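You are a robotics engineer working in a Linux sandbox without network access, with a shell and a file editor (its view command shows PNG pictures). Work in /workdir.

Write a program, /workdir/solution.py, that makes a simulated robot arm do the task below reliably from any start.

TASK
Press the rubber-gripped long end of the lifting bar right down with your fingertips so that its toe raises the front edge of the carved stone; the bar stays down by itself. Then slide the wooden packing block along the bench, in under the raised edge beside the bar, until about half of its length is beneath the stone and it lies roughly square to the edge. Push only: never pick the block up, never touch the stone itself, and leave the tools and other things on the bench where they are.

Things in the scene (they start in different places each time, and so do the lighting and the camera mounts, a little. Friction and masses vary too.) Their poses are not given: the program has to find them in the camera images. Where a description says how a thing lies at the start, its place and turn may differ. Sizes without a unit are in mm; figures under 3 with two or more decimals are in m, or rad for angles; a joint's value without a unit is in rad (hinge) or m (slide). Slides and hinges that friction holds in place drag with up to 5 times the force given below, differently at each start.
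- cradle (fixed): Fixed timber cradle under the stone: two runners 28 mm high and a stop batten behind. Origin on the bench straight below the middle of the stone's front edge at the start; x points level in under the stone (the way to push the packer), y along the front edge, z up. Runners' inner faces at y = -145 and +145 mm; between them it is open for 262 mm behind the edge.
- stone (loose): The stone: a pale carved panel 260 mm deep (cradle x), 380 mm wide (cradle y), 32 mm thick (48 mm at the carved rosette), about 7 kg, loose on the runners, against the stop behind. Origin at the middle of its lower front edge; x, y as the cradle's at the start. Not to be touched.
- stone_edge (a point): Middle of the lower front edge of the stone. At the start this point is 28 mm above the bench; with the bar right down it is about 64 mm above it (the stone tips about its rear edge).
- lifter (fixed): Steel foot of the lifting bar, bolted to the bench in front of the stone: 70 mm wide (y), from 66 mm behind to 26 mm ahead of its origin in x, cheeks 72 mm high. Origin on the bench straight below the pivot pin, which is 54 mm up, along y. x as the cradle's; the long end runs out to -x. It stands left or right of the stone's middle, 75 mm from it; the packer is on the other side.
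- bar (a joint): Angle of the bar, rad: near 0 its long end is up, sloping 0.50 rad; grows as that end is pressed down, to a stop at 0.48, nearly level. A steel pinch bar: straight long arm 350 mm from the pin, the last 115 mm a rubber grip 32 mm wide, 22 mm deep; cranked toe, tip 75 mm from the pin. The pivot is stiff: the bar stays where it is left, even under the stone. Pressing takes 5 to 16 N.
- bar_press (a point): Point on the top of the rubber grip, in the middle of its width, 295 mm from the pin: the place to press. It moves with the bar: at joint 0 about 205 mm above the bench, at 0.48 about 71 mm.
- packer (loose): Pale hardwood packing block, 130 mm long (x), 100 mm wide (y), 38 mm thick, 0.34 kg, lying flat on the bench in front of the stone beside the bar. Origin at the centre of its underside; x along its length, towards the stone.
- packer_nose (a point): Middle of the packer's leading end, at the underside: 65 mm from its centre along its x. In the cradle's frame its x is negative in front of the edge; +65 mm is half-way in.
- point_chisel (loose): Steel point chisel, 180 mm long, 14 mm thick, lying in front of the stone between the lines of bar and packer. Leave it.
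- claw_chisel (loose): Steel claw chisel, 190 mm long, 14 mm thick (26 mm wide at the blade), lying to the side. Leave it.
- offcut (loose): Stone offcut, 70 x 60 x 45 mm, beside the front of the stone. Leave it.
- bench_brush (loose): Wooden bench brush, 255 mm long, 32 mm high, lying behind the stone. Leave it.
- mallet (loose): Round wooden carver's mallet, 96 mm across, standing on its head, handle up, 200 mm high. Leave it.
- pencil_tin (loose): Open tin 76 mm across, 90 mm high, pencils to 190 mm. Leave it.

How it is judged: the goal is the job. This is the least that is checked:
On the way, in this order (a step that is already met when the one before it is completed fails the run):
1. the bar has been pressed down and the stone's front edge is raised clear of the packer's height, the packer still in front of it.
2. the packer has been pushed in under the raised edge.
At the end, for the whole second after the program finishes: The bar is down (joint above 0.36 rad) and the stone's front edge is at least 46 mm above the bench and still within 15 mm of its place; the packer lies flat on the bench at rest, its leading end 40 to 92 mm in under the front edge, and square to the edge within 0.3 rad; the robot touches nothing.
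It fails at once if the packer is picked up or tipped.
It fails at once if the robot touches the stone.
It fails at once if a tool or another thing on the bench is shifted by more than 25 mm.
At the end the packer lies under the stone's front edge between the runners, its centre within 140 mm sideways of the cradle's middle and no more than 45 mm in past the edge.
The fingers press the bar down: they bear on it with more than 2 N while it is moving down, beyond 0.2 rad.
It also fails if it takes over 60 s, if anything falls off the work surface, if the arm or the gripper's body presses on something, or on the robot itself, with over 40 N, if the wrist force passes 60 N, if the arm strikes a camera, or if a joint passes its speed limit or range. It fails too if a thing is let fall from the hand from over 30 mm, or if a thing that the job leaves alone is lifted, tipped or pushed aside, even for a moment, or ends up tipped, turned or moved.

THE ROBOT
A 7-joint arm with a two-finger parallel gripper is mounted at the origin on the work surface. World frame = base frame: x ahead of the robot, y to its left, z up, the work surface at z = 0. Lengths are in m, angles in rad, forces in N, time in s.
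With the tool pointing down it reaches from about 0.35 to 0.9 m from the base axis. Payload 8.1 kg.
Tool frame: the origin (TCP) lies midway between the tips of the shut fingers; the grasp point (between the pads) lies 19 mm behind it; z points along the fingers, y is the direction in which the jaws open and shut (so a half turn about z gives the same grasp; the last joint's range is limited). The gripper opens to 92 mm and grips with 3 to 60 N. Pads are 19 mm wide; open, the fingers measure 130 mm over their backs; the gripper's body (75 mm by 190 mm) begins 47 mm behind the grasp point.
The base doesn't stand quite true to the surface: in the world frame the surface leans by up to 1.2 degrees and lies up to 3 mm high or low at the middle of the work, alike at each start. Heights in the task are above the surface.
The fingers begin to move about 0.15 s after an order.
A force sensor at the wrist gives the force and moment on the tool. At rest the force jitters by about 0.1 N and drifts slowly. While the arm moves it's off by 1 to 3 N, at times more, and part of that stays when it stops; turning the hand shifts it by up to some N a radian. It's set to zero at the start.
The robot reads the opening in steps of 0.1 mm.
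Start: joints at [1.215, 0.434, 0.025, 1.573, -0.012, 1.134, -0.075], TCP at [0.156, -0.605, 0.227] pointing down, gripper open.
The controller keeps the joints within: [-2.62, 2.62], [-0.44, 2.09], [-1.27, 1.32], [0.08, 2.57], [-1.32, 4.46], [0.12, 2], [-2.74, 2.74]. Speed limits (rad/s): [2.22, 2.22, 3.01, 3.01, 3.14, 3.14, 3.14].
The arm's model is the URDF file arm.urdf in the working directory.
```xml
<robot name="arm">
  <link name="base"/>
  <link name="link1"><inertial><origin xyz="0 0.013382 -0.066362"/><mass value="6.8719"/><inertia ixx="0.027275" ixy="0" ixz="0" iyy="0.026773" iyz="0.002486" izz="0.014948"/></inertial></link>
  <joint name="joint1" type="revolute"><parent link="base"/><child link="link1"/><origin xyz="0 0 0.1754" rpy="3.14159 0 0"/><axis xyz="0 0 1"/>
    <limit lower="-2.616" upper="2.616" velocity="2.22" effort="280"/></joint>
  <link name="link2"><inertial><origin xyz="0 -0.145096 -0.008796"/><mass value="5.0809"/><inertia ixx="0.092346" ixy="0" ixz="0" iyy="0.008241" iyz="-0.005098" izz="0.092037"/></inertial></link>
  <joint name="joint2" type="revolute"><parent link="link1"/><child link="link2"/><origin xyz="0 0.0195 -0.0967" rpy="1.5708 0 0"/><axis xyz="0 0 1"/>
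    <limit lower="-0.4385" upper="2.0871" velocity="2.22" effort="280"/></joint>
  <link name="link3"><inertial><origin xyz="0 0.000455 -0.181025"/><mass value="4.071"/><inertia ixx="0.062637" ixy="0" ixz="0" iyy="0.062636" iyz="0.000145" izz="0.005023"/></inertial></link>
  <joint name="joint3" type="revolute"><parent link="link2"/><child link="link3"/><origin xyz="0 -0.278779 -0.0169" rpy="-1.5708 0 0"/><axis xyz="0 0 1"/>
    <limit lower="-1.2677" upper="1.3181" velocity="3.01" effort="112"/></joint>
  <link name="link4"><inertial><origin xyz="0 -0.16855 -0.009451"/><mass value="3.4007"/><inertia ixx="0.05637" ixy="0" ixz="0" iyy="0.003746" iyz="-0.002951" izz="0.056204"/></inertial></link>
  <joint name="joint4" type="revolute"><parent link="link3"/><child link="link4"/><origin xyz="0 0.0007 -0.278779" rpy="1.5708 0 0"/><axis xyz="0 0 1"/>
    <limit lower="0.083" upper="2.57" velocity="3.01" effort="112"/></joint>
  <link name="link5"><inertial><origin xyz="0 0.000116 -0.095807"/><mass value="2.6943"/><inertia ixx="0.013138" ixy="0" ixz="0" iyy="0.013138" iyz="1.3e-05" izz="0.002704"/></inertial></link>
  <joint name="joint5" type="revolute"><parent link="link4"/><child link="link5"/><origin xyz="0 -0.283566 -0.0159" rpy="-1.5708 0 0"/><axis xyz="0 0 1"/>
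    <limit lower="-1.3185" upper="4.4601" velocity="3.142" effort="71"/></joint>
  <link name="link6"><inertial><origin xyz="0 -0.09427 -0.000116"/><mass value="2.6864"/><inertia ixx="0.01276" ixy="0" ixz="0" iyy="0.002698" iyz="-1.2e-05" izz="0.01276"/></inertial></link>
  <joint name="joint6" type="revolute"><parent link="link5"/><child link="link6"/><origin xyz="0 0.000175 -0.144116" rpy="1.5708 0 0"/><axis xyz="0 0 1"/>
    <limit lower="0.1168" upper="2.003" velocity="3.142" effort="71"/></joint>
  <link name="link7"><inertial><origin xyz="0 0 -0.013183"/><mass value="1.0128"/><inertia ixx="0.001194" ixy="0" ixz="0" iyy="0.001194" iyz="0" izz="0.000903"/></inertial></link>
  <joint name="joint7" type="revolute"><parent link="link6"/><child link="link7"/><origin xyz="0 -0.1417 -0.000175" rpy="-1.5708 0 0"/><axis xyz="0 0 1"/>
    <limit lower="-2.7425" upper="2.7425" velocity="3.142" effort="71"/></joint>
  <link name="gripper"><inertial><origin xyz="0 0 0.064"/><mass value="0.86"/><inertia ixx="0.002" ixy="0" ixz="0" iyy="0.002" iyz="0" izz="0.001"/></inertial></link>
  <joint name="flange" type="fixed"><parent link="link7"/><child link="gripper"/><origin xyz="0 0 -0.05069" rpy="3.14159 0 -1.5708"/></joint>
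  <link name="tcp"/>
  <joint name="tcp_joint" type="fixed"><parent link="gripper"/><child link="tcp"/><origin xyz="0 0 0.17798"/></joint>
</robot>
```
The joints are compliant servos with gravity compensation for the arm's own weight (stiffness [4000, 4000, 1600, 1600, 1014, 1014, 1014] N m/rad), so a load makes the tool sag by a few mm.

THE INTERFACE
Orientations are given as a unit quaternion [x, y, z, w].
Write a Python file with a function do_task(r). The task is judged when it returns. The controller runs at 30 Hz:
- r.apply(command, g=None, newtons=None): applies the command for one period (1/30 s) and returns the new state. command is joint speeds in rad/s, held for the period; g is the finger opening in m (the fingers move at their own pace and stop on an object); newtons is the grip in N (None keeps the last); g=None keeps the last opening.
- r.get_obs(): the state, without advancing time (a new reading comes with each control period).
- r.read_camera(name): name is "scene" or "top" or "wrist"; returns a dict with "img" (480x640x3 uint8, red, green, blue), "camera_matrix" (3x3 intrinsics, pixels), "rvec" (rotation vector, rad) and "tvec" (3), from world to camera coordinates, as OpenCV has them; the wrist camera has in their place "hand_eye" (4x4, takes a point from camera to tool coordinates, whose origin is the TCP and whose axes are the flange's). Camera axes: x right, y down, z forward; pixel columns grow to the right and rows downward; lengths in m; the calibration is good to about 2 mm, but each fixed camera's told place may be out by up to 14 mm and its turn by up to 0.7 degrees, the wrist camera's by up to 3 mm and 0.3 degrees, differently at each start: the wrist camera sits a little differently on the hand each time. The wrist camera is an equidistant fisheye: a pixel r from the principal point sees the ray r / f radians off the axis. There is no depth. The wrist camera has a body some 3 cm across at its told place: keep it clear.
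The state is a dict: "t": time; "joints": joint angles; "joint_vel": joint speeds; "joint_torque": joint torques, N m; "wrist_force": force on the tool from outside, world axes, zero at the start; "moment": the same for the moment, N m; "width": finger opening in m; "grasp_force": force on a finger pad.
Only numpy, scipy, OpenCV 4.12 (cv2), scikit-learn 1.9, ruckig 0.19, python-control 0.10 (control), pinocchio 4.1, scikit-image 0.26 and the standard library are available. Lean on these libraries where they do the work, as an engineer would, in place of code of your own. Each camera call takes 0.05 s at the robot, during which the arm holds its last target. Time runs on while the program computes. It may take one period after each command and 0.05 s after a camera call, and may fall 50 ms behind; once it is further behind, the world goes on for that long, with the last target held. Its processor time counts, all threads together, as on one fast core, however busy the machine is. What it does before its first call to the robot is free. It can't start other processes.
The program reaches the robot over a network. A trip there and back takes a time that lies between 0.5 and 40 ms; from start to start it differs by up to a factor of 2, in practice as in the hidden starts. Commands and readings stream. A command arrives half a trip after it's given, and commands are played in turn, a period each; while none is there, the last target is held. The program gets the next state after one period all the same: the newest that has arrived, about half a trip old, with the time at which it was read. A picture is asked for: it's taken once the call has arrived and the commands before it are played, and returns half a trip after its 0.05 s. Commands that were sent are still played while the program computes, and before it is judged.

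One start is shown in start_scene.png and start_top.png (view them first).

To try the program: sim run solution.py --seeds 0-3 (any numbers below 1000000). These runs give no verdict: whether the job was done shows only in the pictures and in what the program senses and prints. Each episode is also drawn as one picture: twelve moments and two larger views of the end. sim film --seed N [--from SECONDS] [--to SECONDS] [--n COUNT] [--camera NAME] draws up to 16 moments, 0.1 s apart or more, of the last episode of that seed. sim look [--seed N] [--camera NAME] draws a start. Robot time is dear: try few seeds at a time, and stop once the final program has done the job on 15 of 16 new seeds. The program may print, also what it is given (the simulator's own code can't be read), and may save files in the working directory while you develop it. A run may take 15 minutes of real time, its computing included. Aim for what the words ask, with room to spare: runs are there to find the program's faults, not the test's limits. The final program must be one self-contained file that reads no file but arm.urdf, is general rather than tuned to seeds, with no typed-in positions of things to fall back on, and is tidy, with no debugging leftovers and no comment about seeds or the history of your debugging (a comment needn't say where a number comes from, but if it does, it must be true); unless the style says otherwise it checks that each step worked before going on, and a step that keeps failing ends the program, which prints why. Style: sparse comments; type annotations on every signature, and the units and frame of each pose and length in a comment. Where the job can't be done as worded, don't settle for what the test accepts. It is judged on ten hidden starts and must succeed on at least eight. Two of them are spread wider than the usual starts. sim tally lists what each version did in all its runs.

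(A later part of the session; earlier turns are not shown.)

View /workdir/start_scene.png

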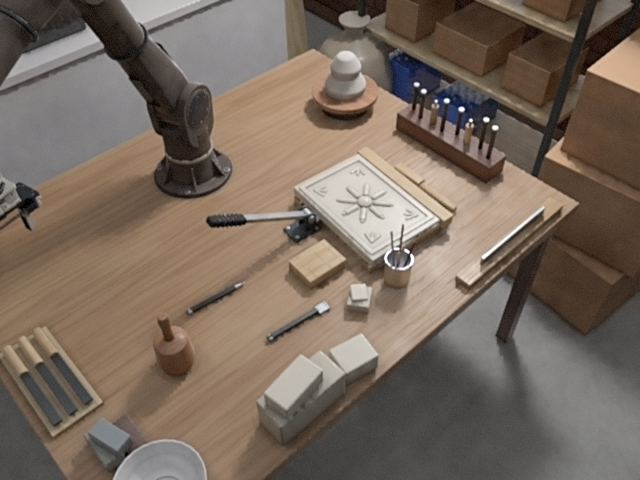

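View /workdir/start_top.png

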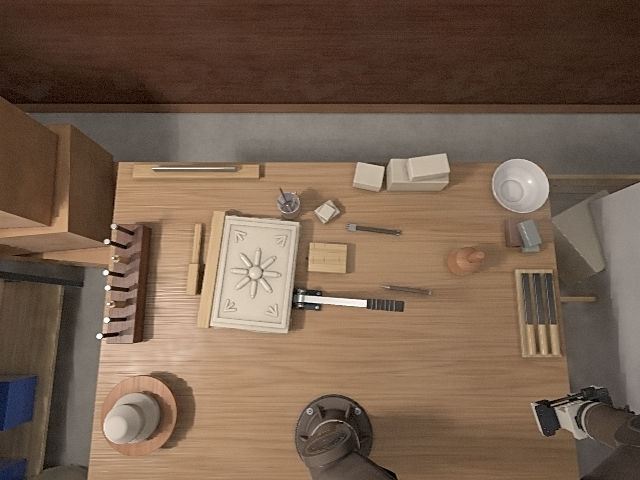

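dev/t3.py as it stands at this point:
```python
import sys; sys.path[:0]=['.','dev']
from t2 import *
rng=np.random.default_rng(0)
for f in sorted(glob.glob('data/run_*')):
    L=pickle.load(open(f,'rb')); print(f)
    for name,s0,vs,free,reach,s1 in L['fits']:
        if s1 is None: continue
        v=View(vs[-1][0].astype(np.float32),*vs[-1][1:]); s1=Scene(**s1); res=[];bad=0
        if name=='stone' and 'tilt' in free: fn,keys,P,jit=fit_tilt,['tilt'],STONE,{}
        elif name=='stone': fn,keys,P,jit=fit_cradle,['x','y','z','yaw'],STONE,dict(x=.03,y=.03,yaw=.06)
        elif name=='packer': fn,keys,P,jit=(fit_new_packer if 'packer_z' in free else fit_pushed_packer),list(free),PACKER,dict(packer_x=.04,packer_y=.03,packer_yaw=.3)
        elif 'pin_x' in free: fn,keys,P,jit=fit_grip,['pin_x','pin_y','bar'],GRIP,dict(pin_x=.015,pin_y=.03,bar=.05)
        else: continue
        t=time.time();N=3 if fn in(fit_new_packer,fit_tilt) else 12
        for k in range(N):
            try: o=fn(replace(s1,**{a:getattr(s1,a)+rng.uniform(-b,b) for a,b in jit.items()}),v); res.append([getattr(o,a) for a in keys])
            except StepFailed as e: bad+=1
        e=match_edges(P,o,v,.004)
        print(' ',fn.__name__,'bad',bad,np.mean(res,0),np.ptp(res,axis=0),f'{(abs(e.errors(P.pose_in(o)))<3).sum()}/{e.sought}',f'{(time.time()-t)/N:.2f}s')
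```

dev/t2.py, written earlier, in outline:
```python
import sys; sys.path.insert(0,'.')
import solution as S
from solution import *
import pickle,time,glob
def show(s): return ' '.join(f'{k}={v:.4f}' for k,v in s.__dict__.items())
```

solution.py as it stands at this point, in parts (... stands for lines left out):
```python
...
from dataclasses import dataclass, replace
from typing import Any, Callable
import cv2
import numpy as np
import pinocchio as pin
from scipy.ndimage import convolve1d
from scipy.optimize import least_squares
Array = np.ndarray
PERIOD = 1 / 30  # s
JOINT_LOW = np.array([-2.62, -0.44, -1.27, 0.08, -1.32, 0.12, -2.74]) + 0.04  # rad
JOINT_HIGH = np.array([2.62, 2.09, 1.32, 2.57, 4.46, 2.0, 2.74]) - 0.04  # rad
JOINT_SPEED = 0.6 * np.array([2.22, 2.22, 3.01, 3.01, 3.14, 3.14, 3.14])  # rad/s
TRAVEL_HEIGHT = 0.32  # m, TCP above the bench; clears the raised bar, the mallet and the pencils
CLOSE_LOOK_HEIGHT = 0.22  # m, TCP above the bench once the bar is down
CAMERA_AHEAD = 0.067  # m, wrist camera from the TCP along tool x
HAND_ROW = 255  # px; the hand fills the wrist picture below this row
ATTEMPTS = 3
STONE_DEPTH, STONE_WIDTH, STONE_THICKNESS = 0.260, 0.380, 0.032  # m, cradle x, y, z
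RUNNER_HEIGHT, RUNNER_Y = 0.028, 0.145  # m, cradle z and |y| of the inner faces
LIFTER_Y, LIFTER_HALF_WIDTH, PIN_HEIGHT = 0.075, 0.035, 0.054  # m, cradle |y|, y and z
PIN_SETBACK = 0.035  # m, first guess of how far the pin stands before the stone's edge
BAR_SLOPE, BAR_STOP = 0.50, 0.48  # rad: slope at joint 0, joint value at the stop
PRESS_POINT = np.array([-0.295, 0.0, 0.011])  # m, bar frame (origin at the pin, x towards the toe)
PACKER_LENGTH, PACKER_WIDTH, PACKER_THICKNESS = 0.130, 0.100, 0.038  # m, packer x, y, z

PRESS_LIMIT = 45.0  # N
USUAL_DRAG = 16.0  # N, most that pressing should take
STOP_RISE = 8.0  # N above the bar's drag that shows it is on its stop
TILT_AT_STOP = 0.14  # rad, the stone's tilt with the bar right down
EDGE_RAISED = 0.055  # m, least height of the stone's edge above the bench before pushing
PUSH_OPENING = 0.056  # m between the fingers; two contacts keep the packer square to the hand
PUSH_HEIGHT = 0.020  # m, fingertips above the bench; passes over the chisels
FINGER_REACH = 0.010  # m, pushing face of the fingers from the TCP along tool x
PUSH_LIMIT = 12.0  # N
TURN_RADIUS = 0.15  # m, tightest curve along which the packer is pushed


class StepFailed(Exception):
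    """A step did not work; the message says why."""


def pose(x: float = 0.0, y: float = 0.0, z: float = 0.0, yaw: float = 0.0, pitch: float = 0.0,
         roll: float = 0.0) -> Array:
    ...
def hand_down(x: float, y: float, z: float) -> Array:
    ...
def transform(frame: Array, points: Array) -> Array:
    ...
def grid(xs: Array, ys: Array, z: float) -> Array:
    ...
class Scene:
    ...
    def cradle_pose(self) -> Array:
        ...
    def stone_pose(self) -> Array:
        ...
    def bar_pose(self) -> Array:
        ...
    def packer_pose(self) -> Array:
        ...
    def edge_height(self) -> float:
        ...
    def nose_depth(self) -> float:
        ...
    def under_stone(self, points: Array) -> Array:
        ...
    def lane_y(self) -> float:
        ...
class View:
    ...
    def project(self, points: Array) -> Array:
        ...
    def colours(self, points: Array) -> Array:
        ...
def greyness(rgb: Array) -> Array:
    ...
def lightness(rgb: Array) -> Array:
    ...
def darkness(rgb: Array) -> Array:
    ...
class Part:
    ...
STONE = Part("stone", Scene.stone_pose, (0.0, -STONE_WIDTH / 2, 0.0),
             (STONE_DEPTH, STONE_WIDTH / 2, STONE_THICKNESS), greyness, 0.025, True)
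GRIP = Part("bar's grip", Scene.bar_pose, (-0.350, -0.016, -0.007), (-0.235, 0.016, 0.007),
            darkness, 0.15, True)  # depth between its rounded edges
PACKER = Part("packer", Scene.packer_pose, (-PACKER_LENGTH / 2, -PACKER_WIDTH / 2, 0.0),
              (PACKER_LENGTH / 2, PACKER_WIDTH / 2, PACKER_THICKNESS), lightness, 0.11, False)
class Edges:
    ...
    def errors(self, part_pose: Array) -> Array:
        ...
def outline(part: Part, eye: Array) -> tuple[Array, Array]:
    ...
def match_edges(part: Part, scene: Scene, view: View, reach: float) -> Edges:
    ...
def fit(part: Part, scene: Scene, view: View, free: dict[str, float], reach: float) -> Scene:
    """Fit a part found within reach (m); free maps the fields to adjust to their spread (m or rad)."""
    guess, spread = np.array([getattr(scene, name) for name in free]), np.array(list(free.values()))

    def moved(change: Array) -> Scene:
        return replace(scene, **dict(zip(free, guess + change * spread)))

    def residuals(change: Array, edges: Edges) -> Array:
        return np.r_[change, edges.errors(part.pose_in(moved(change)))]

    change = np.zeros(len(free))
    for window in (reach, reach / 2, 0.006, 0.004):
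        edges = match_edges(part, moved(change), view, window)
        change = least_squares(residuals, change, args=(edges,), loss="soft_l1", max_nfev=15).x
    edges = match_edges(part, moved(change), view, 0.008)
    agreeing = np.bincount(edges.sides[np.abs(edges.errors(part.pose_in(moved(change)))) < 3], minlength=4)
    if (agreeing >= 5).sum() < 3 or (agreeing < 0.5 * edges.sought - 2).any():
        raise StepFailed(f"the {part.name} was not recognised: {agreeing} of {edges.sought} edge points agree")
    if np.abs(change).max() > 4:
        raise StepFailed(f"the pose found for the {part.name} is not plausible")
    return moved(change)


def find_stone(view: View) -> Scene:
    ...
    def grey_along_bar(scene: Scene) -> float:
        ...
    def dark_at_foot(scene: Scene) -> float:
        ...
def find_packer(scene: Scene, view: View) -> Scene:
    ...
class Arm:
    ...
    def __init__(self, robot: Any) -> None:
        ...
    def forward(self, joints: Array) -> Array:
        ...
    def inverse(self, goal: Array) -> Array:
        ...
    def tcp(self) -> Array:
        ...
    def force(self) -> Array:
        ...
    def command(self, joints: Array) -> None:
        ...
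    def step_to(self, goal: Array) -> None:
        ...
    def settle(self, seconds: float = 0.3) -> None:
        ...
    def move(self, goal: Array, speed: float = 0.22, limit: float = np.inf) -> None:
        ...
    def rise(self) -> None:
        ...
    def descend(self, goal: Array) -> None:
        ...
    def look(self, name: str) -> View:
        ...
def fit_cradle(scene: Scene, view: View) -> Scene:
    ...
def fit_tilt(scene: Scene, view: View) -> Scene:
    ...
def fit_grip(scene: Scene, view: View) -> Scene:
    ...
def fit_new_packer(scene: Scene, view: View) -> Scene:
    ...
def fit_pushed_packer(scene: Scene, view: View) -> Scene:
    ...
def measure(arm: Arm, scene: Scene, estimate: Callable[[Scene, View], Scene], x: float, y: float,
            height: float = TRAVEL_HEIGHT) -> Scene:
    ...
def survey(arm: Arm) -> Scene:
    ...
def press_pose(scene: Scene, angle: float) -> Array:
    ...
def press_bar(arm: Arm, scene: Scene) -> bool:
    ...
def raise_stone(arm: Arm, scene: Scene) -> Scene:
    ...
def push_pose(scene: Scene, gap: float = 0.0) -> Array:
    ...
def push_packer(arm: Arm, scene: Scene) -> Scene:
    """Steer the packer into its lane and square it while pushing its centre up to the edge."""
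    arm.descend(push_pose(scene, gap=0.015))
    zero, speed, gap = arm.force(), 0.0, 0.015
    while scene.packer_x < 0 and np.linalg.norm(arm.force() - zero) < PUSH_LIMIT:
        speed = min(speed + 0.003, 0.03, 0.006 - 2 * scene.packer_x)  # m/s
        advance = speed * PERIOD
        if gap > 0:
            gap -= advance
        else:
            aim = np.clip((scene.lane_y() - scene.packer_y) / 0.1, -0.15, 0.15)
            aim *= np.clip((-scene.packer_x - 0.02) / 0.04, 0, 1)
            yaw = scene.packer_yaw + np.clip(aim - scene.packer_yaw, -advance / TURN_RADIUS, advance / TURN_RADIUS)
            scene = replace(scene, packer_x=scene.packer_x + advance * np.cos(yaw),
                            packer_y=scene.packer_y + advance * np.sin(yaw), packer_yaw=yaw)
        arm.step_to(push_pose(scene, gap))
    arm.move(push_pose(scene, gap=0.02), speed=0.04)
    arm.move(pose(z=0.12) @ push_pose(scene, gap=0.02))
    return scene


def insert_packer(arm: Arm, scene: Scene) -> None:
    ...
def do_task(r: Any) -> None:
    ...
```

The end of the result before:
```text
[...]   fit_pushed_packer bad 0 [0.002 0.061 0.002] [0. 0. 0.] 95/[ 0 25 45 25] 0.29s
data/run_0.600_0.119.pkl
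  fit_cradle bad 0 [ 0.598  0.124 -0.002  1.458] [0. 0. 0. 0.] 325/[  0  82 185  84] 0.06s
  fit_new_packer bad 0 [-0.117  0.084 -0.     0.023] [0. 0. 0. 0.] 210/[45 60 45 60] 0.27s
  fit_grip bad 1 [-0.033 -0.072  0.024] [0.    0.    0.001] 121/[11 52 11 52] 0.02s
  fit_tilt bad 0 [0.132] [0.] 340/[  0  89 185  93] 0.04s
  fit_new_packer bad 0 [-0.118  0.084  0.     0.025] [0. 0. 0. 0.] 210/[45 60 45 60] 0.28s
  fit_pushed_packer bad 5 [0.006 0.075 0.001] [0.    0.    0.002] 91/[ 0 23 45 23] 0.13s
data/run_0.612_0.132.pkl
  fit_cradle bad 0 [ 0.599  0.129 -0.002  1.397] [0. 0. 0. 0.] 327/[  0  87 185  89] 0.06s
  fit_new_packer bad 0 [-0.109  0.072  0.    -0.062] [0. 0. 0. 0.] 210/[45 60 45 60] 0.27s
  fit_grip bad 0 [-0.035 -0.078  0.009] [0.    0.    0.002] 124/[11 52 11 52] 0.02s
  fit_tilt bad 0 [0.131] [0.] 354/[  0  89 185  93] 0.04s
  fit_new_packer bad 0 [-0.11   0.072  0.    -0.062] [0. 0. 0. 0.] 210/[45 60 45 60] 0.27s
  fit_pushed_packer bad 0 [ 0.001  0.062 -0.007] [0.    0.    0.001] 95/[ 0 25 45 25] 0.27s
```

```bash
cd /workdir; python3 - <<'E'
s=open('solution.py').read()
a="    if (agreeing >= 5).sum() < 3 or (agreeing < 0.5 * edges.sought - 2).any():"
assert a in s
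s=s.replace(a,"    if (agreeing >= np.maximum(5, 0.55 * edges.sought)).sum() < 3:")
open('solution.py','w').write(s)
E
python3 dev/t3.py | grep -E "grip|pushed"
cat > dev/t6.py <<'E'
import sys; sys.path[:0]=['.','dev']
from t2 import *
import itertools
class R:
    def __init__(s): s.q=np.array([1.215, 0.434, 0.025, 1.573, -0.012, 1.134, -0.075]); s.n=0; s.vmax=0
    def get_obs(s): return dict(joints=s.q,wrist_force=np.zeros(3))
    def apply(s,v,g=None): s.q=s.q+v/30; s.n+=1; s.vmax=max(s.vmax,abs(v/JOINT_SPEED).max()); return s.get_obs()
    def read_camera(s,n): return dict(img=np.zeros((2,2,3)),camera_matrix=np.eye(3),hand_eye=np.eye(4))
for x,y,yaw,side in itertools.product((.45,.68),(-.08,.24),(1.15,1.95),(1,-1)):
    r=R();a=Arm(r); s=Scene(x,y,0,yaw,-.035,side*.09,packer_x=-.14,packer_y=-side*.085,packer_yaw=.3)
    try:
        a.rise(); k=lambda s,v:s
        measure(a,s,k,.01,0); measure(a,s,k,-.13,1.3*s.lane_y()); measure(a,s,k,-.305,s.pin_y); press_bar(a,s); measure(a,s,k,.03,0); measure(a,s,k,-.14,s.packer_y,.22); push_packer(a,s)
        print(x,y,yaw,side,'ok',r.n/30,round(r.vmax,2))
    except StepFailed as e: print(x,y,yaw,side,e)
# clearance of the planned packer path to runner and foot
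class A:
    def __init__(s): s.P=[]
    def descend(s,g): pass
    def move(s,*a,**k): pass
    def force(s): return np.zeros(3)
    def step_to(s,g): s.P.append(g)
b=np.array([[x,y,0] for x in np.linspace(-.065,.065,27) for y in (-.05,.05)])
for px,py,pyaw,piny in itertools.product((-.095,),(-.06,-.09),(-.35,.35),(.06,.09)):
    a=A(); s=Scene(0,0,0,0,-.035,piny,packer_x=px,packer_y=py,packer_yaw=pyaw); o=push_packer(a,s)
    pts=np.vstack([transform(g@pose(roll=np.pi)@pose(.075),b) for g in a.P[20:]])
    print(px,py,pyaw,piny,'runner',round(.145+pts[pts[:,0]>-.015,1].min(),3),'foot',round(piny-.035-pts[(pts[:,0]>-.101)&(pts[:,0]<-.009),1].max(),3),'end',round(o.packer_y,3),round(o.packer_yaw,3))
E
python3 dev/t6.py
```

```text
  fit_grip bad 3 [-0.036  0.075 -0.009] [0.    0.    0.002] 120/[11 52 11 52] 0.02s
  fit_pushed_packer bad 9 [ 0.004 -0.065  0.003] [0.    0.    0.001] 93/[ 0 24 45 24] 0.23s
  fit_grip bad 3 [-0.033 -0.078  0.031] [0.001 0.    0.005] 117/[11 52 11 52] 0.02s
  fit_pushed_packer bad 0 [ 0.003  0.06  -0.   ] [0.    0.    0.001] 93/[ 0 24 45 24] 0.25s
  fit_grip bad 0 [-0.034 -0.088  0.037] [0.    0.    0.001] 126/[11 52 11 52] 0.02s
  fit_pushed_packer bad 0 [0.002 0.061 0.002] [0. 0. 0.] 95/[ 0 25 45 25] 0.31s
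  fit_grip bad 1 [-0.033 -0.072  0.024] [0.    0.    0.001] 121/[11 52 11 52] 0.02s
  fit_pushed_packer bad 5 [0.006 0.075 0.001] [0.    0.    0.002] 91/[ 0 23 45 23] 0.13s
  fit_grip bad 0 [-0.035 -0.078  0.009] [0.    0.    0.002] 124/[11 52 11 52] 0.02s
  fit_pushed_packer bad 0 [ 0.001  0.062 -0.007] [0.    0.    0.001] 95/[ 0 25 45 25] 0.28s
0.45 -0.08 1.15 1 ok 30.666666666666668 0.75
0.45 -0.08 1.15 -1 ok 30.666666666666668 0.71
0.45 -0.08 1.95 1 ok 31.033333333333335 0.59
0.45 -0.08 1.95 -1 ok 31.033333333333335 0.68
0.45 0.24 1.15 1 the arm cannot reach [ 0.237 -0.017  0.125]
0.45 0.24 1.15 -1 ok 32.0 0.9
0.45 0.24 1.95 1 ok 32.06666666666667 0.84
0.45 0.24 1.95 -1 ok 32.06666666666667 0.84
0.68 -0.08 1.15 1 ok 31.333333333333332 0.65
0.68 -0.08 1.15 -1 ok 31.333333333333332 0.67
0.68 -0.08 1.95 1 ok 31.466666666666665 0.92
0.68 -0.08 1.95 -1 the arm cannot reach [ 0.83  -0.354  0.32 ]
0.68 0.24 1.15 1 ok 32.46666666666667 0.68
0.68 0.24 1.15 -1 ok 32.46666666666667 0.71
0.68 0.24 1.95 1 ok 32.56666666666667 0.65
0.68 0.24 1.95 -1 the arm cannot reach [ 0.891 -0.067  0.32 ]
-0.095 -0.06 -0.35 0.06 runner 0.018 foot 0.03 end -0.068 0.0
-0.095 -0.06 -0.35 0.09 runner 0.018 foot 0.06 end -0.068 0.0
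-0.095 -0.06 0.35 0.06 runner 0.041 foot 0.015 end -0.052 0.0
-0.095 -0.06 0.35 0.09 runner 0.044 foot 0.045 end -0.051 0.0
-0.095 -0.09 -0.35 0.06 runner -0.012 foot 0.06 end -0.098 0.0
-0.095 -0.09 -0.35 0.09 runner -0.012 foot 0.09 end -0.098 0.0
-0.095 -0.09 0.35 0.06 runner 0.016 foot 0.045 end -0.079 0.0
-0.095 -0.09 0.35 0.09 runner 0.016 foot 0.075 end -0.079 0.0
```

```bash
cd /workdir; python3 - <<'E'
s=open('solution.py').read()
i=s.index("            aim = np.clip((scene.lane_y()"); j=s.index("        arm.step_to(push_pose(scene, gap))")
s=s[:i]+'''            drift = np.clip((scene.lane_y() - scene.packer_y) / 0.08, -MAX_DRIFT, MAX_DRIFT)
            aim = drift * np.clip((-scene.packer_x - 0.02) / 0.04, 0, 1)
            turn = np.clip(aim - scene.packer_yaw, -advance / TURN_RADIUS, advance / TURN_RADIUS)
            course = scene.packer_yaw + drift
            scene = replace(scene, packer_x=scene.packer_x + advance * np.cos(course),
                            packer_y=scene.packer_y + advance * np.sin(course),
                            packer_yaw=scene.packer_yaw + turn)
'''+s[j:]
s=s.replace("TURN_RADIUS = 0.15  # m, tightest curve along which the packer is pushed\n","TURN_RADIUS = 0.13  # m, tightest curve along which the packer is pushed\nMAX_DRIFT = 0.18  # rad, most that the push slants from the packer's length\n")
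s=s.replace("PUSH_OPENING = 0.056","PUSH_OPENING = 0.062")
open('solution.py','w').write(s)
E
python3 dev/t6.py | tail -8; cat solution.py
```

```text
-0.095 -0.06 -0.35 0.06 runner 0.02 foot 0.03 end -0.063 0.0
-0.095 -0.06 -0.35 0.09 runner 0.023 foot 0.057 end -0.052 0.0
-0.095 -0.06 0.35 0.06 runner 0.037 foot 0.016 end -0.057 0.0
-0.095 -0.06 0.35 0.09 runner 0.048 foot 0.045 end -0.046 0.0
-0.095 -0.09 -0.35 0.06 runner -0.007 foot 0.054 end -0.079 0.0
-0.095 -0.09 -0.35 0.09 runner -0.007 foot 0.084 end -0.079 0.0
-0.095 -0.09 0.35 0.06 runner 0.025 foot 0.04 end -0.065 0.0
-0.095 -0.09 0.35 0.09 runner 0.025 foot 0.065 end -0.06 0.0
"""Lever up the stone's front edge with the lifting bar, then push the packer in under it.

Lengths are in m, angles in rad, forces in N, times in s. A pose is a 4x4 matrix in the world
(base) frame unless its comment says otherwise. The cradle frame lies on the bench below the
middle of the stone's front edge: x in under the stone, y along the edge, z up.
"""
from dataclasses import dataclass, replace
from typing import Any, Callable

import cv2
import numpy as np
import pinocchio as pin
from scipy.ndimage import convolve1d
from scipy.optimize import least_squares

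Array = np.ndarray

PERIOD = 1 / 30  # s
JOINT_LOW = np.array([-2.62, -0.44, -1.27, 0.08, -1.32, 0.12, -2.74]) + 0.04  # rad
JOINT_HIGH = np.array([2.62, 2.09, 1.32, 2.57, 4.46, 2.0, 2.74]) - 0.04  # rad
JOINT_SPEED = 0.6 * np.array([2.22, 2.22, 3.01, 3.01, 3.14, 3.14, 3.14])  # rad/s
TRAVEL_HEIGHT = 0.32  # m, TCP above the bench; clears the raised bar, the mallet and the pencils
CLOSE_LOOK_HEIGHT = 0.22  # m, TCP above the bench once the bar is down
CAMERA_AHEAD = 0.067  # m, wrist camera from the TCP along tool x
HAND_ROW = 255  # px; the hand fills the wrist picture below this row
ATTEMPTS = 3

STONE_DEPTH, STONE_WIDTH, STONE_THICKNESS = 0.260, 0.380, 0.032  # m, cradle x, y, z
RUNNER_HEIGHT, RUNNER_Y = 0.028, 0.145  # m, cradle z and |y| of the inner faces
LIFTER_Y, LIFTER_HALF_WIDTH, PIN_HEIGHT = 0.075, 0.035, 0.054  # m, cradle |y|, y and z
PIN_SETBACK = 0.035  # m, first guess of how far the pin stands before the stone's edge
BAR_SLOPE, BAR_STOP = 0.50, 0.48  # rad: slope at joint 0, joint value at the stop
PRESS_POINT = np.array([-0.295, 0.0, 0.011])  # m, bar frame (origin at the pin, x towards the toe)
PACKER_LENGTH, PACKER_WIDTH, PACKER_THICKNESS = 0.130, 0.100, 0.038  # m, packer x, y, z

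PRESS_LIMIT = 45.0  # N
USUAL_DRAG = 16.0  # N, most that pressing should take
STOP_RISE = 8.0  # N above the bar's drag that shows it is on its stop
TILT_AT_STOP = 0.14  # rad, the stone's tilt with the bar right down
EDGE_RAISED = 0.055  # m, least height of the stone's edge above the bench before pushing
PUSH_OPENING = 0.062  # m between the fingers; two contacts keep the packer square to the hand
PUSH_HEIGHT = 0.020  # m, fingertips above the bench; passes over the chisels
FINGER_REACH = 0.010  # m, pushing face of the fingers from the TCP along tool x
PUSH_LIMIT = 12.0  # N
TURN_RADIUS = 0.13  # m, tightest curve along which the packer is pushed
MAX_DRIFT = 0.18  # rad, most that the push slants from the packer's length


class StepFailed(Exception):
    """A step did not work; the message says why."""


def pose(x: float = 0.0, y: float = 0.0, z: float = 0.0, yaw: float = 0.0, pitch: float = 0.0,
         roll: float = 0.0) -> Array:
    """Pose in its parent frame from a position (m) and roll, pitch and yaw (rad)."""
    out = np.eye(4)
    out[:3, :3] = pin.rpy.rpyToMatrix(roll, pitch, yaw)
    out[:3, 3] = x, y, z
    return out


def hand_down(x: float, y: float, z: float) -> Array:
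    """TCP pose in its parent frame (m): fingers down, jaws along y, camera on the +x side."""
    return pose(x, y, z, roll=np.pi)


def transform(frame: Array, points: Array) -> Array:
    """Points (m) given in a frame, in that frame's parent."""
    return points @ frame[:3, :3].T + frame[:3, 3]


def grid(xs: Array, ys: Array, z: float) -> Array:
    """Level grid of points (m), indexed by x and then y."""
    x, y = np.meshgrid(xs, ys, indexing="ij")
    return np.stack([x, y, np.full_like(x, z)], -1)


@dataclass(frozen=True)
class Scene:
    """What is known of the poses of the stone, the bar and the packer."""
    x: float  # m and rad: the cradle frame in the world frame
    y: float
    z: float
    yaw: float
    pin_x: float  # m, the bar's pin in the cradle frame
    pin_y: float
    bar: float = 0.0  # rad, the bar's joint
    tilt: float = 0.0  # rad, the stone about its rear edge
    packer_x: float = 0.0  # m and rad: centre of the packer's underside in the cradle frame
    packer_y: float = 0.0
    packer_z: float = 0.0
    packer_yaw: float = 0.0

    def cradle_pose(self) -> Array:
        return pose(self.x, self.y, self.z, self.yaw)

    def stone_pose(self) -> Array:
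        hinge = pose(STONE_DEPTH, 0.0, RUNNER_HEIGHT, pitch=self.tilt)
        return self.cradle_pose() @ hinge @ pose(-STONE_DEPTH)

    def bar_pose(self) -> Array:
        return self.cradle_pose() @ pose(self.pin_x, self.pin_y, PIN_HEIGHT, pitch=BAR_SLOPE - self.bar)

    def packer_pose(self) -> Array:
        return self.cradle_pose() @ pose(self.packer_x, self.packer_y, self.packer_z, self.packer_yaw)

    def edge_height(self) -> float:
        """Height (m) of the stone's lower front edge above the bench."""
        return float(RUNNER_HEIGHT + STONE_DEPTH * np.sin(self.tilt))

    def nose_depth(self) -> float:
        """Cradle x (m) of the packer's leading end."""
        return float(self.packer_x + PACKER_LENGTH / 2 * np.cos(self.packer_yaw))

    def under_stone(self, points: Array) -> Array:
        """Which world points (m) lie too far in to be seen from above."""
        return transform(np.linalg.inv(self.cradle_pose()), points)[..., 0] > -0.008

    def lane_y(self) -> float:
        """Cradle y (m) midway between the lifter's foot and the runner on the packer's side."""
        return float(self.pin_y - np.sign(self.pin_y) * (LIFTER_HALF_WIDTH + RUNNER_Y)) / 2


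@dataclass(frozen=True)
class View:
    """A picture and the camera that took it."""
    img: Array
    intrinsics: Array
    camera_pose: Array
    fisheye: bool

    def project(self, points: Array) -> Array:
        """Pixels of world points (m)."""
        p = transform(np.linalg.inv(self.camera_pose), points)
        if self.fisheye:
            radial = np.maximum(np.hypot(p[..., 0], p[..., 1]), 1e-9)
            scale = np.arctan2(radial, p[..., 2]) / radial
        else:
            scale = 1 / p[..., 2]
        return p[..., :2] * scale[..., None] * np.diag(self.intrinsics)[:2] + self.intrinsics[:2, 2]

    def colours(self, points: Array) -> Array:
        """Colours at a 2-D array of world points (m); NaN where they are out of sight."""
        px = self.project(points).astype(np.float32)
        rgb = cv2.remap(self.img, px, None, cv2.INTER_LINEAR, borderMode=cv2.BORDER_REPLICATE)
        last = (self.img.shape[1] - 1, HAND_ROW if self.fisheye else self.img.shape[0] - 1)
        rgb[((px < 0) | (px > last)).any(-1)] = np.nan
        return rgb


def greyness(rgb: Array) -> Array:
    """High on stone and low on wood, in light and in shade alike."""
    return (rgb[..., 1] - rgb[..., 0]) / (rgb.sum(-1) + 10)


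def lightness(rgb: Array) -> Array:
    return np.log(rgb.sum(-1) + 30)


def darkness(rgb: Array) -> Array:
    return -np.log(rgb[..., 0] + 20)


@dataclass(frozen=True)
class Part:
    """A box whose outline is fitted to pictures."""
    name: str
    pose_in: Callable[[Scene], Array]
    low: tuple[float, float, float]  # m, opposite corners in the part's own frame
    high: tuple[float, float, float]
    shade: Callable[[Array], Array]  # higher on the part than around it
    contrast: float  # least step in shade that counts as an edge
    sides_match_top: bool


STONE = Part("stone", Scene.stone_pose, (0.0, -STONE_WIDTH / 2, 0.0),
             (STONE_DEPTH, STONE_WIDTH / 2, STONE_THICKNESS), greyness, 0.025, True)
GRIP = Part("bar's grip", Scene.bar_pose, (-0.350, -0.016, -0.007), (-0.235, 0.016, 0.007),
            darkness, 0.15, True)  # depth between its rounded edges
PACKER = Part("packer", Scene.packer_pose, (-PACKER_LENGTH / 2, -PACKER_WIDTH / 2, 0.0),
              (PACKER_LENGTH / 2, PACKER_WIDTH / 2, PACKER_THICKNESS), lightness, 0.11, False)


@dataclass(frozen=True)
class Edges:
    """Outline points of a part, matched to edges in one picture."""
    view: View
    points: Array  # m, the part's own frame
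    pixels: Array
    normals: Array  # unit vectors across the edges in the picture
    sides: Array  # side of the part, 0 to 3, that each point is on
    sought: Array  # number of outline points in sight on each side

    def errors(self, part_pose: Array) -> Array:
        """Distances (px) between the edges and the outline of the part at that pose."""
        return ((self.view.project(transform(part_pose, self.points)) - self.pixels) * self.normals).sum(-1)


def outline(part: Part, eye: Array) -> tuple[Array, Array]:
    """Outline points (m) and outward normals of a part seen from eye (m), all in its own frame."""
    points, normals = [], []
    for axis in (0, 1):
        for sign, corner in ((-1, part.low), (1, part.high)):
            side_shows = sign * (eye[axis] - corner[axis]) > 0
            if side_shows and not part.sides_match_top:
                continue
            for along in np.arange(part.low[1 - axis] + 0.006, part.high[1 - axis] - 0.005, 0.002):
                point = np.array([along, along, part.low[2] if side_shows else part.high[2]])
                point[axis] = corner[axis]
                points.append(point)
                normals.append(sign * np.eye(3)[axis])
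    return np.array(points), np.array(normals)


def match_edges(part: Part, scene: Scene, view: View, reach: float) -> Edges:
    """Find the strongest edge within reach (m) across the part's outline."""
    frame = part.pose_in(scene)
    points, normals = outline(part, transform(np.linalg.inv(frame), view.camera_pose[:3, 3]))
    spacing, half = 0.0005, 5
    count = round(reach / spacing) + half
    offsets = np.arange(-count, count + 1) * spacing
    lines = transform(frame, points[:, None] + offsets[:, None] * normals[:, None])
    shade = part.shade(view.colours(lines))
    if part is PACKER:
        shade[scene.under_stone(lines)] = np.nan
    steps = convolve1d(shade, np.sign(np.arange(-half, half + 1)) / half, axis=1)
    steps[:, :half] = steps[:, -half:] = np.nan
    in_sight = np.isfinite(steps[:, count])
    steps = np.nan_to_num(steps)
    found = in_sight & (steps.max(1) > part.contrast)
    hits = lines[found, steps.argmax(1)[found]]
    pixels = view.project(hits)
    tangents = view.project(hits + 0.001 * np.cross(normals[found], (0, 0, 1)) @ frame[:3, :3].T) - pixels
    across = tangents[:, ::-1] * (1, -1) / np.linalg.norm(tangents, axis=1, keepdims=True)
    sides = np.hstack([normals[:, :2], -normals[:, :2]]).argmax(1)
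    return Edges(view, points[found], pixels, across, sides[found], np.bincount(sides[in_sight], minlength=4))


def fit(part: Part, scene: Scene, view: View, free: dict[str, float], reach: float) -> Scene:
    """Fit a part found within reach (m); free maps the fields to adjust to their spread (m or rad)."""
    guess, spread = np.array([getattr(scene, name) for name in free]), np.array(list(free.values()))

    def moved(change: Array) -> Scene:
        return replace(scene, **dict(zip(free, guess + change * spread)))

    def residuals(change: Array, edges: Edges) -> Array:
        return np.r_[change, edges.errors(part.pose_in(moved(change)))]

    change = np.zeros(len(free))
    for window in (reach, reach / 2, 0.006, 0.004):
        edges = match_edges(part, moved(change), view, window)
        change = least_squares(residuals, change, args=(edges,), loss="soft_l1", max_nfev=15).x
    edges = match_edges(part, moved(change), view, 0.008)
    agreeing = np.bincount(edges.sides[np.abs(edges.errors(part.pose_in(moved(change)))) < 3], minlength=4)
    if (agreeing >= np.maximum(5, 0.55 * edges.sought)).sum() < 3:
        raise StepFailed(f"the {part.name} was not recognised: {agreeing} of {edges.sought} edge points agree")
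    if np.abs(change).max() > 4:
        raise StepFailed(f"the pose found for the {part.name} is not plausible")
    return moved(change)


def find_stone(view: View) -> Scene:
    """Rough scene from the top camera: a stone-sized grey patch with the dark lifter before it."""
    cell = 0.006  # m
    xs, ys = np.arange(0.1, 1.1, cell), np.arange(-0.7, 0.8, cell)  # m, world frame
    rgb = view.colours(grid(xs, ys, RUNNER_HEIGHT + STONE_THICKNESS))
    grey, light = greyness(rgb), lightness(rgb)
    wood = np.nanpercentile(grey, 30)
    pale = np.clip((grey - wood) / 0.03 - 1, 0, 1) * np.clip((light - np.nanmedian(light)) / 0.2 + 0.5, 0, 1)
    pale = np.nan_to_num(pale).astype(np.float32)
    window = grid(*2 * [np.arange(-45, 46) * cell], 0.0)
    best = (-np.inf, 0.0, 0.0, 0.0)
    for yaw in np.arange(0, np.pi, 0.05):
        local = np.abs(transform(pose(yaw=-yaw), window))
        outside = np.maximum(local[..., 0] - STONE_DEPTH / 2, local[..., 1] - STONE_WIDTH / 2)
        inner, ring = outside < 0, (outside > 0) & (outside < 0.025)
        score = cv2.filter2D(pale, -1, inner / inner.sum() - ring / ring.sum(), borderType=cv2.BORDER_CONSTANT)
        i, j = np.unravel_index(score.argmax(), score.shape)
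        best = max(best, (score[i, j], xs[i], ys[j], yaw))
    score, x, y, yaw = best
    if score < 0.35:
        raise StepFailed("the stone was not found in the top picture")

    def grey_along_bar(scene: Scene) -> float:
        line = transform(scene.bar_pose(), grid(np.linspace(-0.33, 0.0, 40), np.linspace(-0.012, 0.012, 7), 0.008))
        return float(np.nan_to_num(greyness(view.colours(line)), nan=wood).max(1).mean())

    def dark_at_foot(scene: Scene) -> float:
        foot = grid(scene.pin_x + np.linspace(-0.06, 0.02, 12), scene.pin_y + np.linspace(-0.03, 0.03, 12), 0.02)
        shade = darkness(view.colours(transform(scene.cradle_pose(), foot)))
        return float(np.percentile(np.nan_to_num(shade, nan=-np.log(275)), 70))

    options = [Scene(x - STONE_DEPTH / 2 * np.cos(turn), y - STONE_DEPTH / 2 * np.sin(turn), 0.0, turn,
                     pin_x=-PIN_SETBACK, pin_y=side * LIFTER_Y)
               for turn in (yaw, yaw - np.pi) for side in (1, -1)]
    return max(options, key=lambda scene: 10 * grey_along_bar(scene) + dark_at_foot(scene))


def find_packer(scene: Scene, view: View) -> Scene:
    """Rough packer pose: the packer-sized patch before the stone that is lighter on every side."""
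    cell = 0.002  # m
    xs, ys = np.arange(-0.32, 0.04, cell), scene.lane_y() + np.arange(-0.16, 0.16, cell)  # m, cradle frame
    points = transform(scene.cradle_pose(), grid(xs, ys, PACKER_THICKNESS))
    light = lightness(view.colours(points))
    light[scene.under_stone(points)] = np.nan
    slopes = np.nan_to_num(np.stack(np.gradient(light), -1))
    window = grid(*2 * [np.arange(-46, 47) * cell], 0.0)
    best = (-np.inf, 0.0, 0.0, 0.0)
    for yaw in np.arange(-0.75, 0.76, 0.05):
        local = transform(pose(yaw=-yaw), window)
        score = np.zeros_like(light)
        for axis in (0, 1):
            slope = slopes @ pose(yaw=yaw)[:2, axis]
            beside = np.abs(local[..., 1 - axis]) < PACKER.high[1 - axis]
            for sign in (-1, 1):
                band = beside * np.clip(1 - np.abs(sign * local[..., axis] - PACKER.high[axis]) / 0.006, 0, 1)
                score += np.sqrt(np.clip(cv2.filter2D(slope, -1, -sign * band / band.sum()), 0, 0.15))
        i, j = np.unravel_index(score.argmax(), score.shape)
        best = max(best, (score[i, j], xs[i], ys[j], yaw))
    return replace(scene, packer_x=best[1], packer_y=best[2], packer_yaw=best[3])


class Arm:
    """Cartesian motion and sensing on top of the joint-speed interface."""

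    def __init__(self, robot: Any) -> None:
        self.model = pin.buildModelFromUrdf("arm.urdf")
        self.data = self.model.createData()
        self.tcp_id = self.model.getFrameId("tcp")
        self.robot = robot
        self.state = robot.get_obs()
        self.target = np.array(self.state["joints"])
        self.opening: float | None = None  # m

    def forward(self, joints: Array) -> Array:
        pin.framesForwardKinematics(self.model, self.data, joints)
        return self.data.oMf[self.tcp_id].homogeneous.copy()

    def inverse(self, goal: Array) -> Array:
        joints = self.target
        for _ in range(60):
            now = self.forward(joints)
            error = np.r_[goal[:3, 3] - now[:3, 3], pin.log3(goal[:3, :3] @ now[:3, :3].T)]
            if np.abs(error).max() < 2e-5:
                return joints
            jac = pin.computeFrameJacobian(self.model, self.data, joints, self.tcp_id, pin.LOCAL_WORLD_ALIGNED)
            jac[:, 2] = 0  # joint 3 stays still, which keeps the elbow up
            change = jac.T @ np.linalg.solve(jac @ jac.T + 1e-5 * np.eye(6), error)
            joints = np.clip(joints + change * min(1.0, 0.3 / np.abs(change).max()), JOINT_LOW, JOINT_HIGH)
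        raise StepFailed(f"the arm cannot reach {np.round(goal[:3, 3], 3)}")

    def tcp(self) -> Array:
        return self.forward(np.array(self.state["joints"]))

    def force(self) -> Array:
        return np.array(self.state["wrist_force"])

    def command(self, joints: Array) -> None:
        speed = (joints - self.target) / PERIOD
        speed /= max(1.0, np.abs(speed / JOINT_SPEED).max())
        self.target = self.target + speed * PERIOD
        self.state = self.robot.apply(speed, g=self.opening)

    def step_to(self, goal: Array) -> None:
        self.command(self.inverse(goal))

    def settle(self, seconds: float = 0.3) -> None:
        for _ in range(round(seconds / PERIOD)):
            self.command(self.target)

    def move(self, goal: Array, speed: float = 0.22, limit: float = np.inf) -> None:
        """Straight move at a mean speed (m/s); fails if the force changes by more than limit (N)."""
        start, zero = self.forward(self.target), self.force()
        shift, turn = goal[:3, 3] - start[:3, 3], pin.log3(start[:3, :3].T @ goal[:3, :3])
        duration = max(np.linalg.norm(shift) / speed, np.linalg.norm(turn) / 0.6, 0.5)
        for t in np.linspace(0, 1, round(duration / PERIOD) + 1)[1:]:
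            share = t ** 3 * (10 - 15 * t + 6 * t ** 2)
            at = pose(*(start[:3, 3] + share * shift))
            at[:3, :3] = start[:3, :3] @ pin.exp3(share * turn)
            self.step_to(at)
            if np.linalg.norm(self.force() - zero) > limit:
                raise StepFailed("the hand met something on its way down")

    def rise(self) -> None:
        goal = self.forward(self.target)
        if goal[2, 3] < TRAVEL_HEIGHT - 0.01:
            goal[2, 3] = TRAVEL_HEIGHT
            self.move(goal)

    def descend(self, goal: Array) -> None:
        """Go over the goal at the present height, then down to it, slowly for the last part."""
        over = goal.copy()
        over[2, 3] = self.forward(self.target)[2, 3]
        self.move(over)
        if over[2, 3] > goal[2, 3] + 0.06:
            self.move(pose(z=0.04) @ goal, speed=0.18, limit=15.0)
        self.move(goal, speed=0.05, limit=10.0)
        self.settle()

    def look(self, name: str) -> View:
        shot = self.robot.read_camera(name)
        if name == "wrist":
            camera_pose = self.tcp() @ shot["hand_eye"]
        else:
            world = pose(*np.ravel(shot["tvec"]))
            world[:3, :3] = cv2.Rodrigues(shot["rvec"])[0]
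            camera_pose = np.linalg.inv(world)
        return View(shot["img"].astype(np.float32), shot["camera_matrix"], camera_pose, name == "wrist")


def fit_cradle(scene: Scene, view: View) -> Scene:
    return fit(STONE, scene, view, {"x": 0.03, "y": 0.03, "z": 0.005, "yaw": 0.1}, reach=0.045)


def fit_tilt(scene: Scene, view: View) -> Scene:
    return fit(STONE, replace(scene, tilt=TILT_AT_STOP / 2), view, {"tilt": 0.1}, reach=0.02)


def fit_grip(scene: Scene, view: View) -> Scene:
    return fit(GRIP, scene, view, {"pin_x": 0.005, "pin_y": 0.02, "bar": 0.03}, reach=0.04)


def fit_new_packer(scene: Scene, view: View) -> Scene:
    free = {"packer_x": 0.02, "packer_y": 0.02, "packer_z": 0.003, "packer_yaw": 0.2}
    return fit(PACKER, find_packer(scene, view), view, free, reach=0.012)


def fit_pushed_packer(scene: Scene, view: View) -> Scene:
    free = {"packer_x": 0.02, "packer_y": 0.02, "packer_yaw": 0.2}
    try:
        return fit(PACKER, scene, view, free, reach=0.012)
    except StepFailed:
        return fit(PACKER, find_packer(scene, view), view, free, reach=0.012)


def measure(arm: Arm, scene: Scene, estimate: Callable[[Scene, View], Scene], x: float, y: float,
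            height: float = TRAVEL_HEIGHT) -> Scene:
    """Update the scene from a wrist picture taken over (x, y) at a TCP height; m, cradle frame."""
    for dx, dy in ((0.0, 0.0), (-0.02, 0.02), (0.02, -0.02)):
        arm.move(scene.cradle_pose() @ hand_down(x + dx - CAMERA_AHEAD, y + dy, height))
        arm.settle()
        try:
            return estimate(scene, arm.look("wrist"))
        except StepFailed as error:
            reason = error
    raise reason


def survey(arm: Arm) -> Scene:
    """Find the stone with the top camera, then measure it, packer and bar with the wrist camera."""
    arm.rise()
    scene = measure(arm, find_stone(arm.look("top")), fit_cradle, 0.01, 0.0)
    scene = measure(arm, scene, fit_new_packer, -0.13, 1.3 * scene.lane_y())
    return measure(arm, scene, fit_grip, scene.pin_x - 0.27, scene.pin_y)


def press_pose(scene: Scene, angle: float) -> Array:
    """TCP pose on the press point for a bar angle (rad)."""
    point = transform(replace(scene, bar=angle).bar_pose(), PRESS_POINT)
    return pose(*point, yaw=scene.yaw) @ hand_down(0.0, 0.0, 0.0)


def press_bar(arm: Arm, scene: Scene) -> bool:
    """Follow the grip's arc with shut fingers; true if the force rose at the bar's stop."""
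    angle = scene.bar - 0.12
    arm.descend(press_pose(scene, angle))
    zero, rate, load, drag = arm.force(), 0.0, 0.0, USUAL_DRAG
    near_stop = False
    while angle < BAR_STOP + 0.1 and load < min(drag + STOP_RISE, PRESS_LIMIT):
        near_stop = angle > BAR_STOP - 0.075
        rate += np.clip((0.03 if near_stop else 0.15) - rate, -0.02, 0.02)  # rad/s
        angle += rate * PERIOD
        arm.step_to(press_pose(scene, angle))
        load = float(np.linalg.norm(arm.force() - zero))
        if not near_stop:
            drag = max(drag, load)
    arm.move(pose(z=0.02) @ arm.forward(arm.target), speed=0.04)
    arm.rise()
    return near_stop and load > USUAL_DRAG


def raise_stone(arm: Arm, scene: Scene) -> Scene:
    for _ in range(ATTEMPTS):
        met_stop = press_bar(arm, scene)
        scene = measure(arm, scene, fit_tilt, 0.03, 0.0)
        print(f"stone's edge {1000 * scene.edge_height():.0f} mm above the bench, bar's stop felt: {met_stop}")
        if met_stop and scene.edge_height() > EDGE_RAISED:
            return scene
        scene = replace(scene, bar=BAR_STOP * float(np.clip(scene.tilt / TILT_AT_STOP, 0, 0.9)))
    raise StepFailed("the bar does not go right down and hold the stone's edge up")


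def push_pose(scene: Scene, gap: float = 0.0) -> Array:
    """TCP pose with the fingers a gap (m) behind the packer's rear end."""
    return scene.packer_pose() @ hand_down(-PACKER_LENGTH / 2 - FINGER_REACH - gap, 0.0, PUSH_HEIGHT)


def push_packer(arm: Arm, scene: Scene) -> Scene:
    """Steer the packer into its lane and square it while pushing its centre up to the edge."""
    arm.descend(push_pose(scene, gap=0.015))
    zero, speed, gap = arm.force(), 0.0, 0.015
    while scene.packer_x < 0 and np.linalg.norm(arm.force() - zero) < PUSH_LIMIT:
        speed = min(speed + 0.003, 0.03, 0.006 - 2 * scene.packer_x)  # m/s
        advance = speed * PERIOD
        if gap > 0:
            gap -= advance
        else:
            drift = np.clip((scene.lane_y() - scene.packer_y) / 0.08, -MAX_DRIFT, MAX_DRIFT)
            aim = drift * np.clip((-scene.packer_x - 0.02) / 0.04, 0, 1)
            turn = np.clip(aim - scene.packer_yaw, -advance / TURN_RADIUS, advance / TURN_RADIUS)
            course = scene.packer_yaw + drift
            scene = replace(scene, packer_x=scene.packer_x + advance * np.cos(course),
                            packer_y=scene.packer_y + advance * np.sin(course),
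                            packer_yaw=scene.packer_yaw + turn)
        arm.step_to(push_pose(scene, gap))
    arm.move(push_pose(scene, gap=0.02), speed=0.04)
    arm.move(pose(z=0.12) @ push_pose(scene, gap=0.02))
    return scene


def insert_packer(arm: Arm, scene: Scene) -> None:
    arm.opening = PUSH_OPENING
    scene = measure(arm, scene, fit_new_packer, scene.packer_x, scene.packer_y, CLOSE_LOOK_HEIGHT)
    for _ in range(ATTEMPTS):
        scene = push_packer(arm, scene)
        scene = measure(arm, scene, fit_pushed_packer, min(scene.packer_x, -0.04), scene.packer_y,
                        CLOSE_LOOK_HEIGHT)
        print(f"packer {1000 * scene.nose_depth():.0f} mm in, {scene.packer_yaw:.2f} rad off square")
        if abs(scene.packer_x) < 0.012 and abs(scene.packer_yaw) < 0.2:
            return
        if scene.packer_x > 0:
            raise StepFailed("the packer is too far in or askew, and pushing cannot mend that")
    raise StepFailed("the packer does not go half-way in")


def do_task(r: Any) -> None:
    arm = Arm(r)
    arm.opening = 0.0
    try:
        insert_packer(arm, raise_stone(arm, survey(arm)))
        print("done")
    except StepFailed as reason:
        print(f"stopped: {reason}")
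        arm.rise()
```

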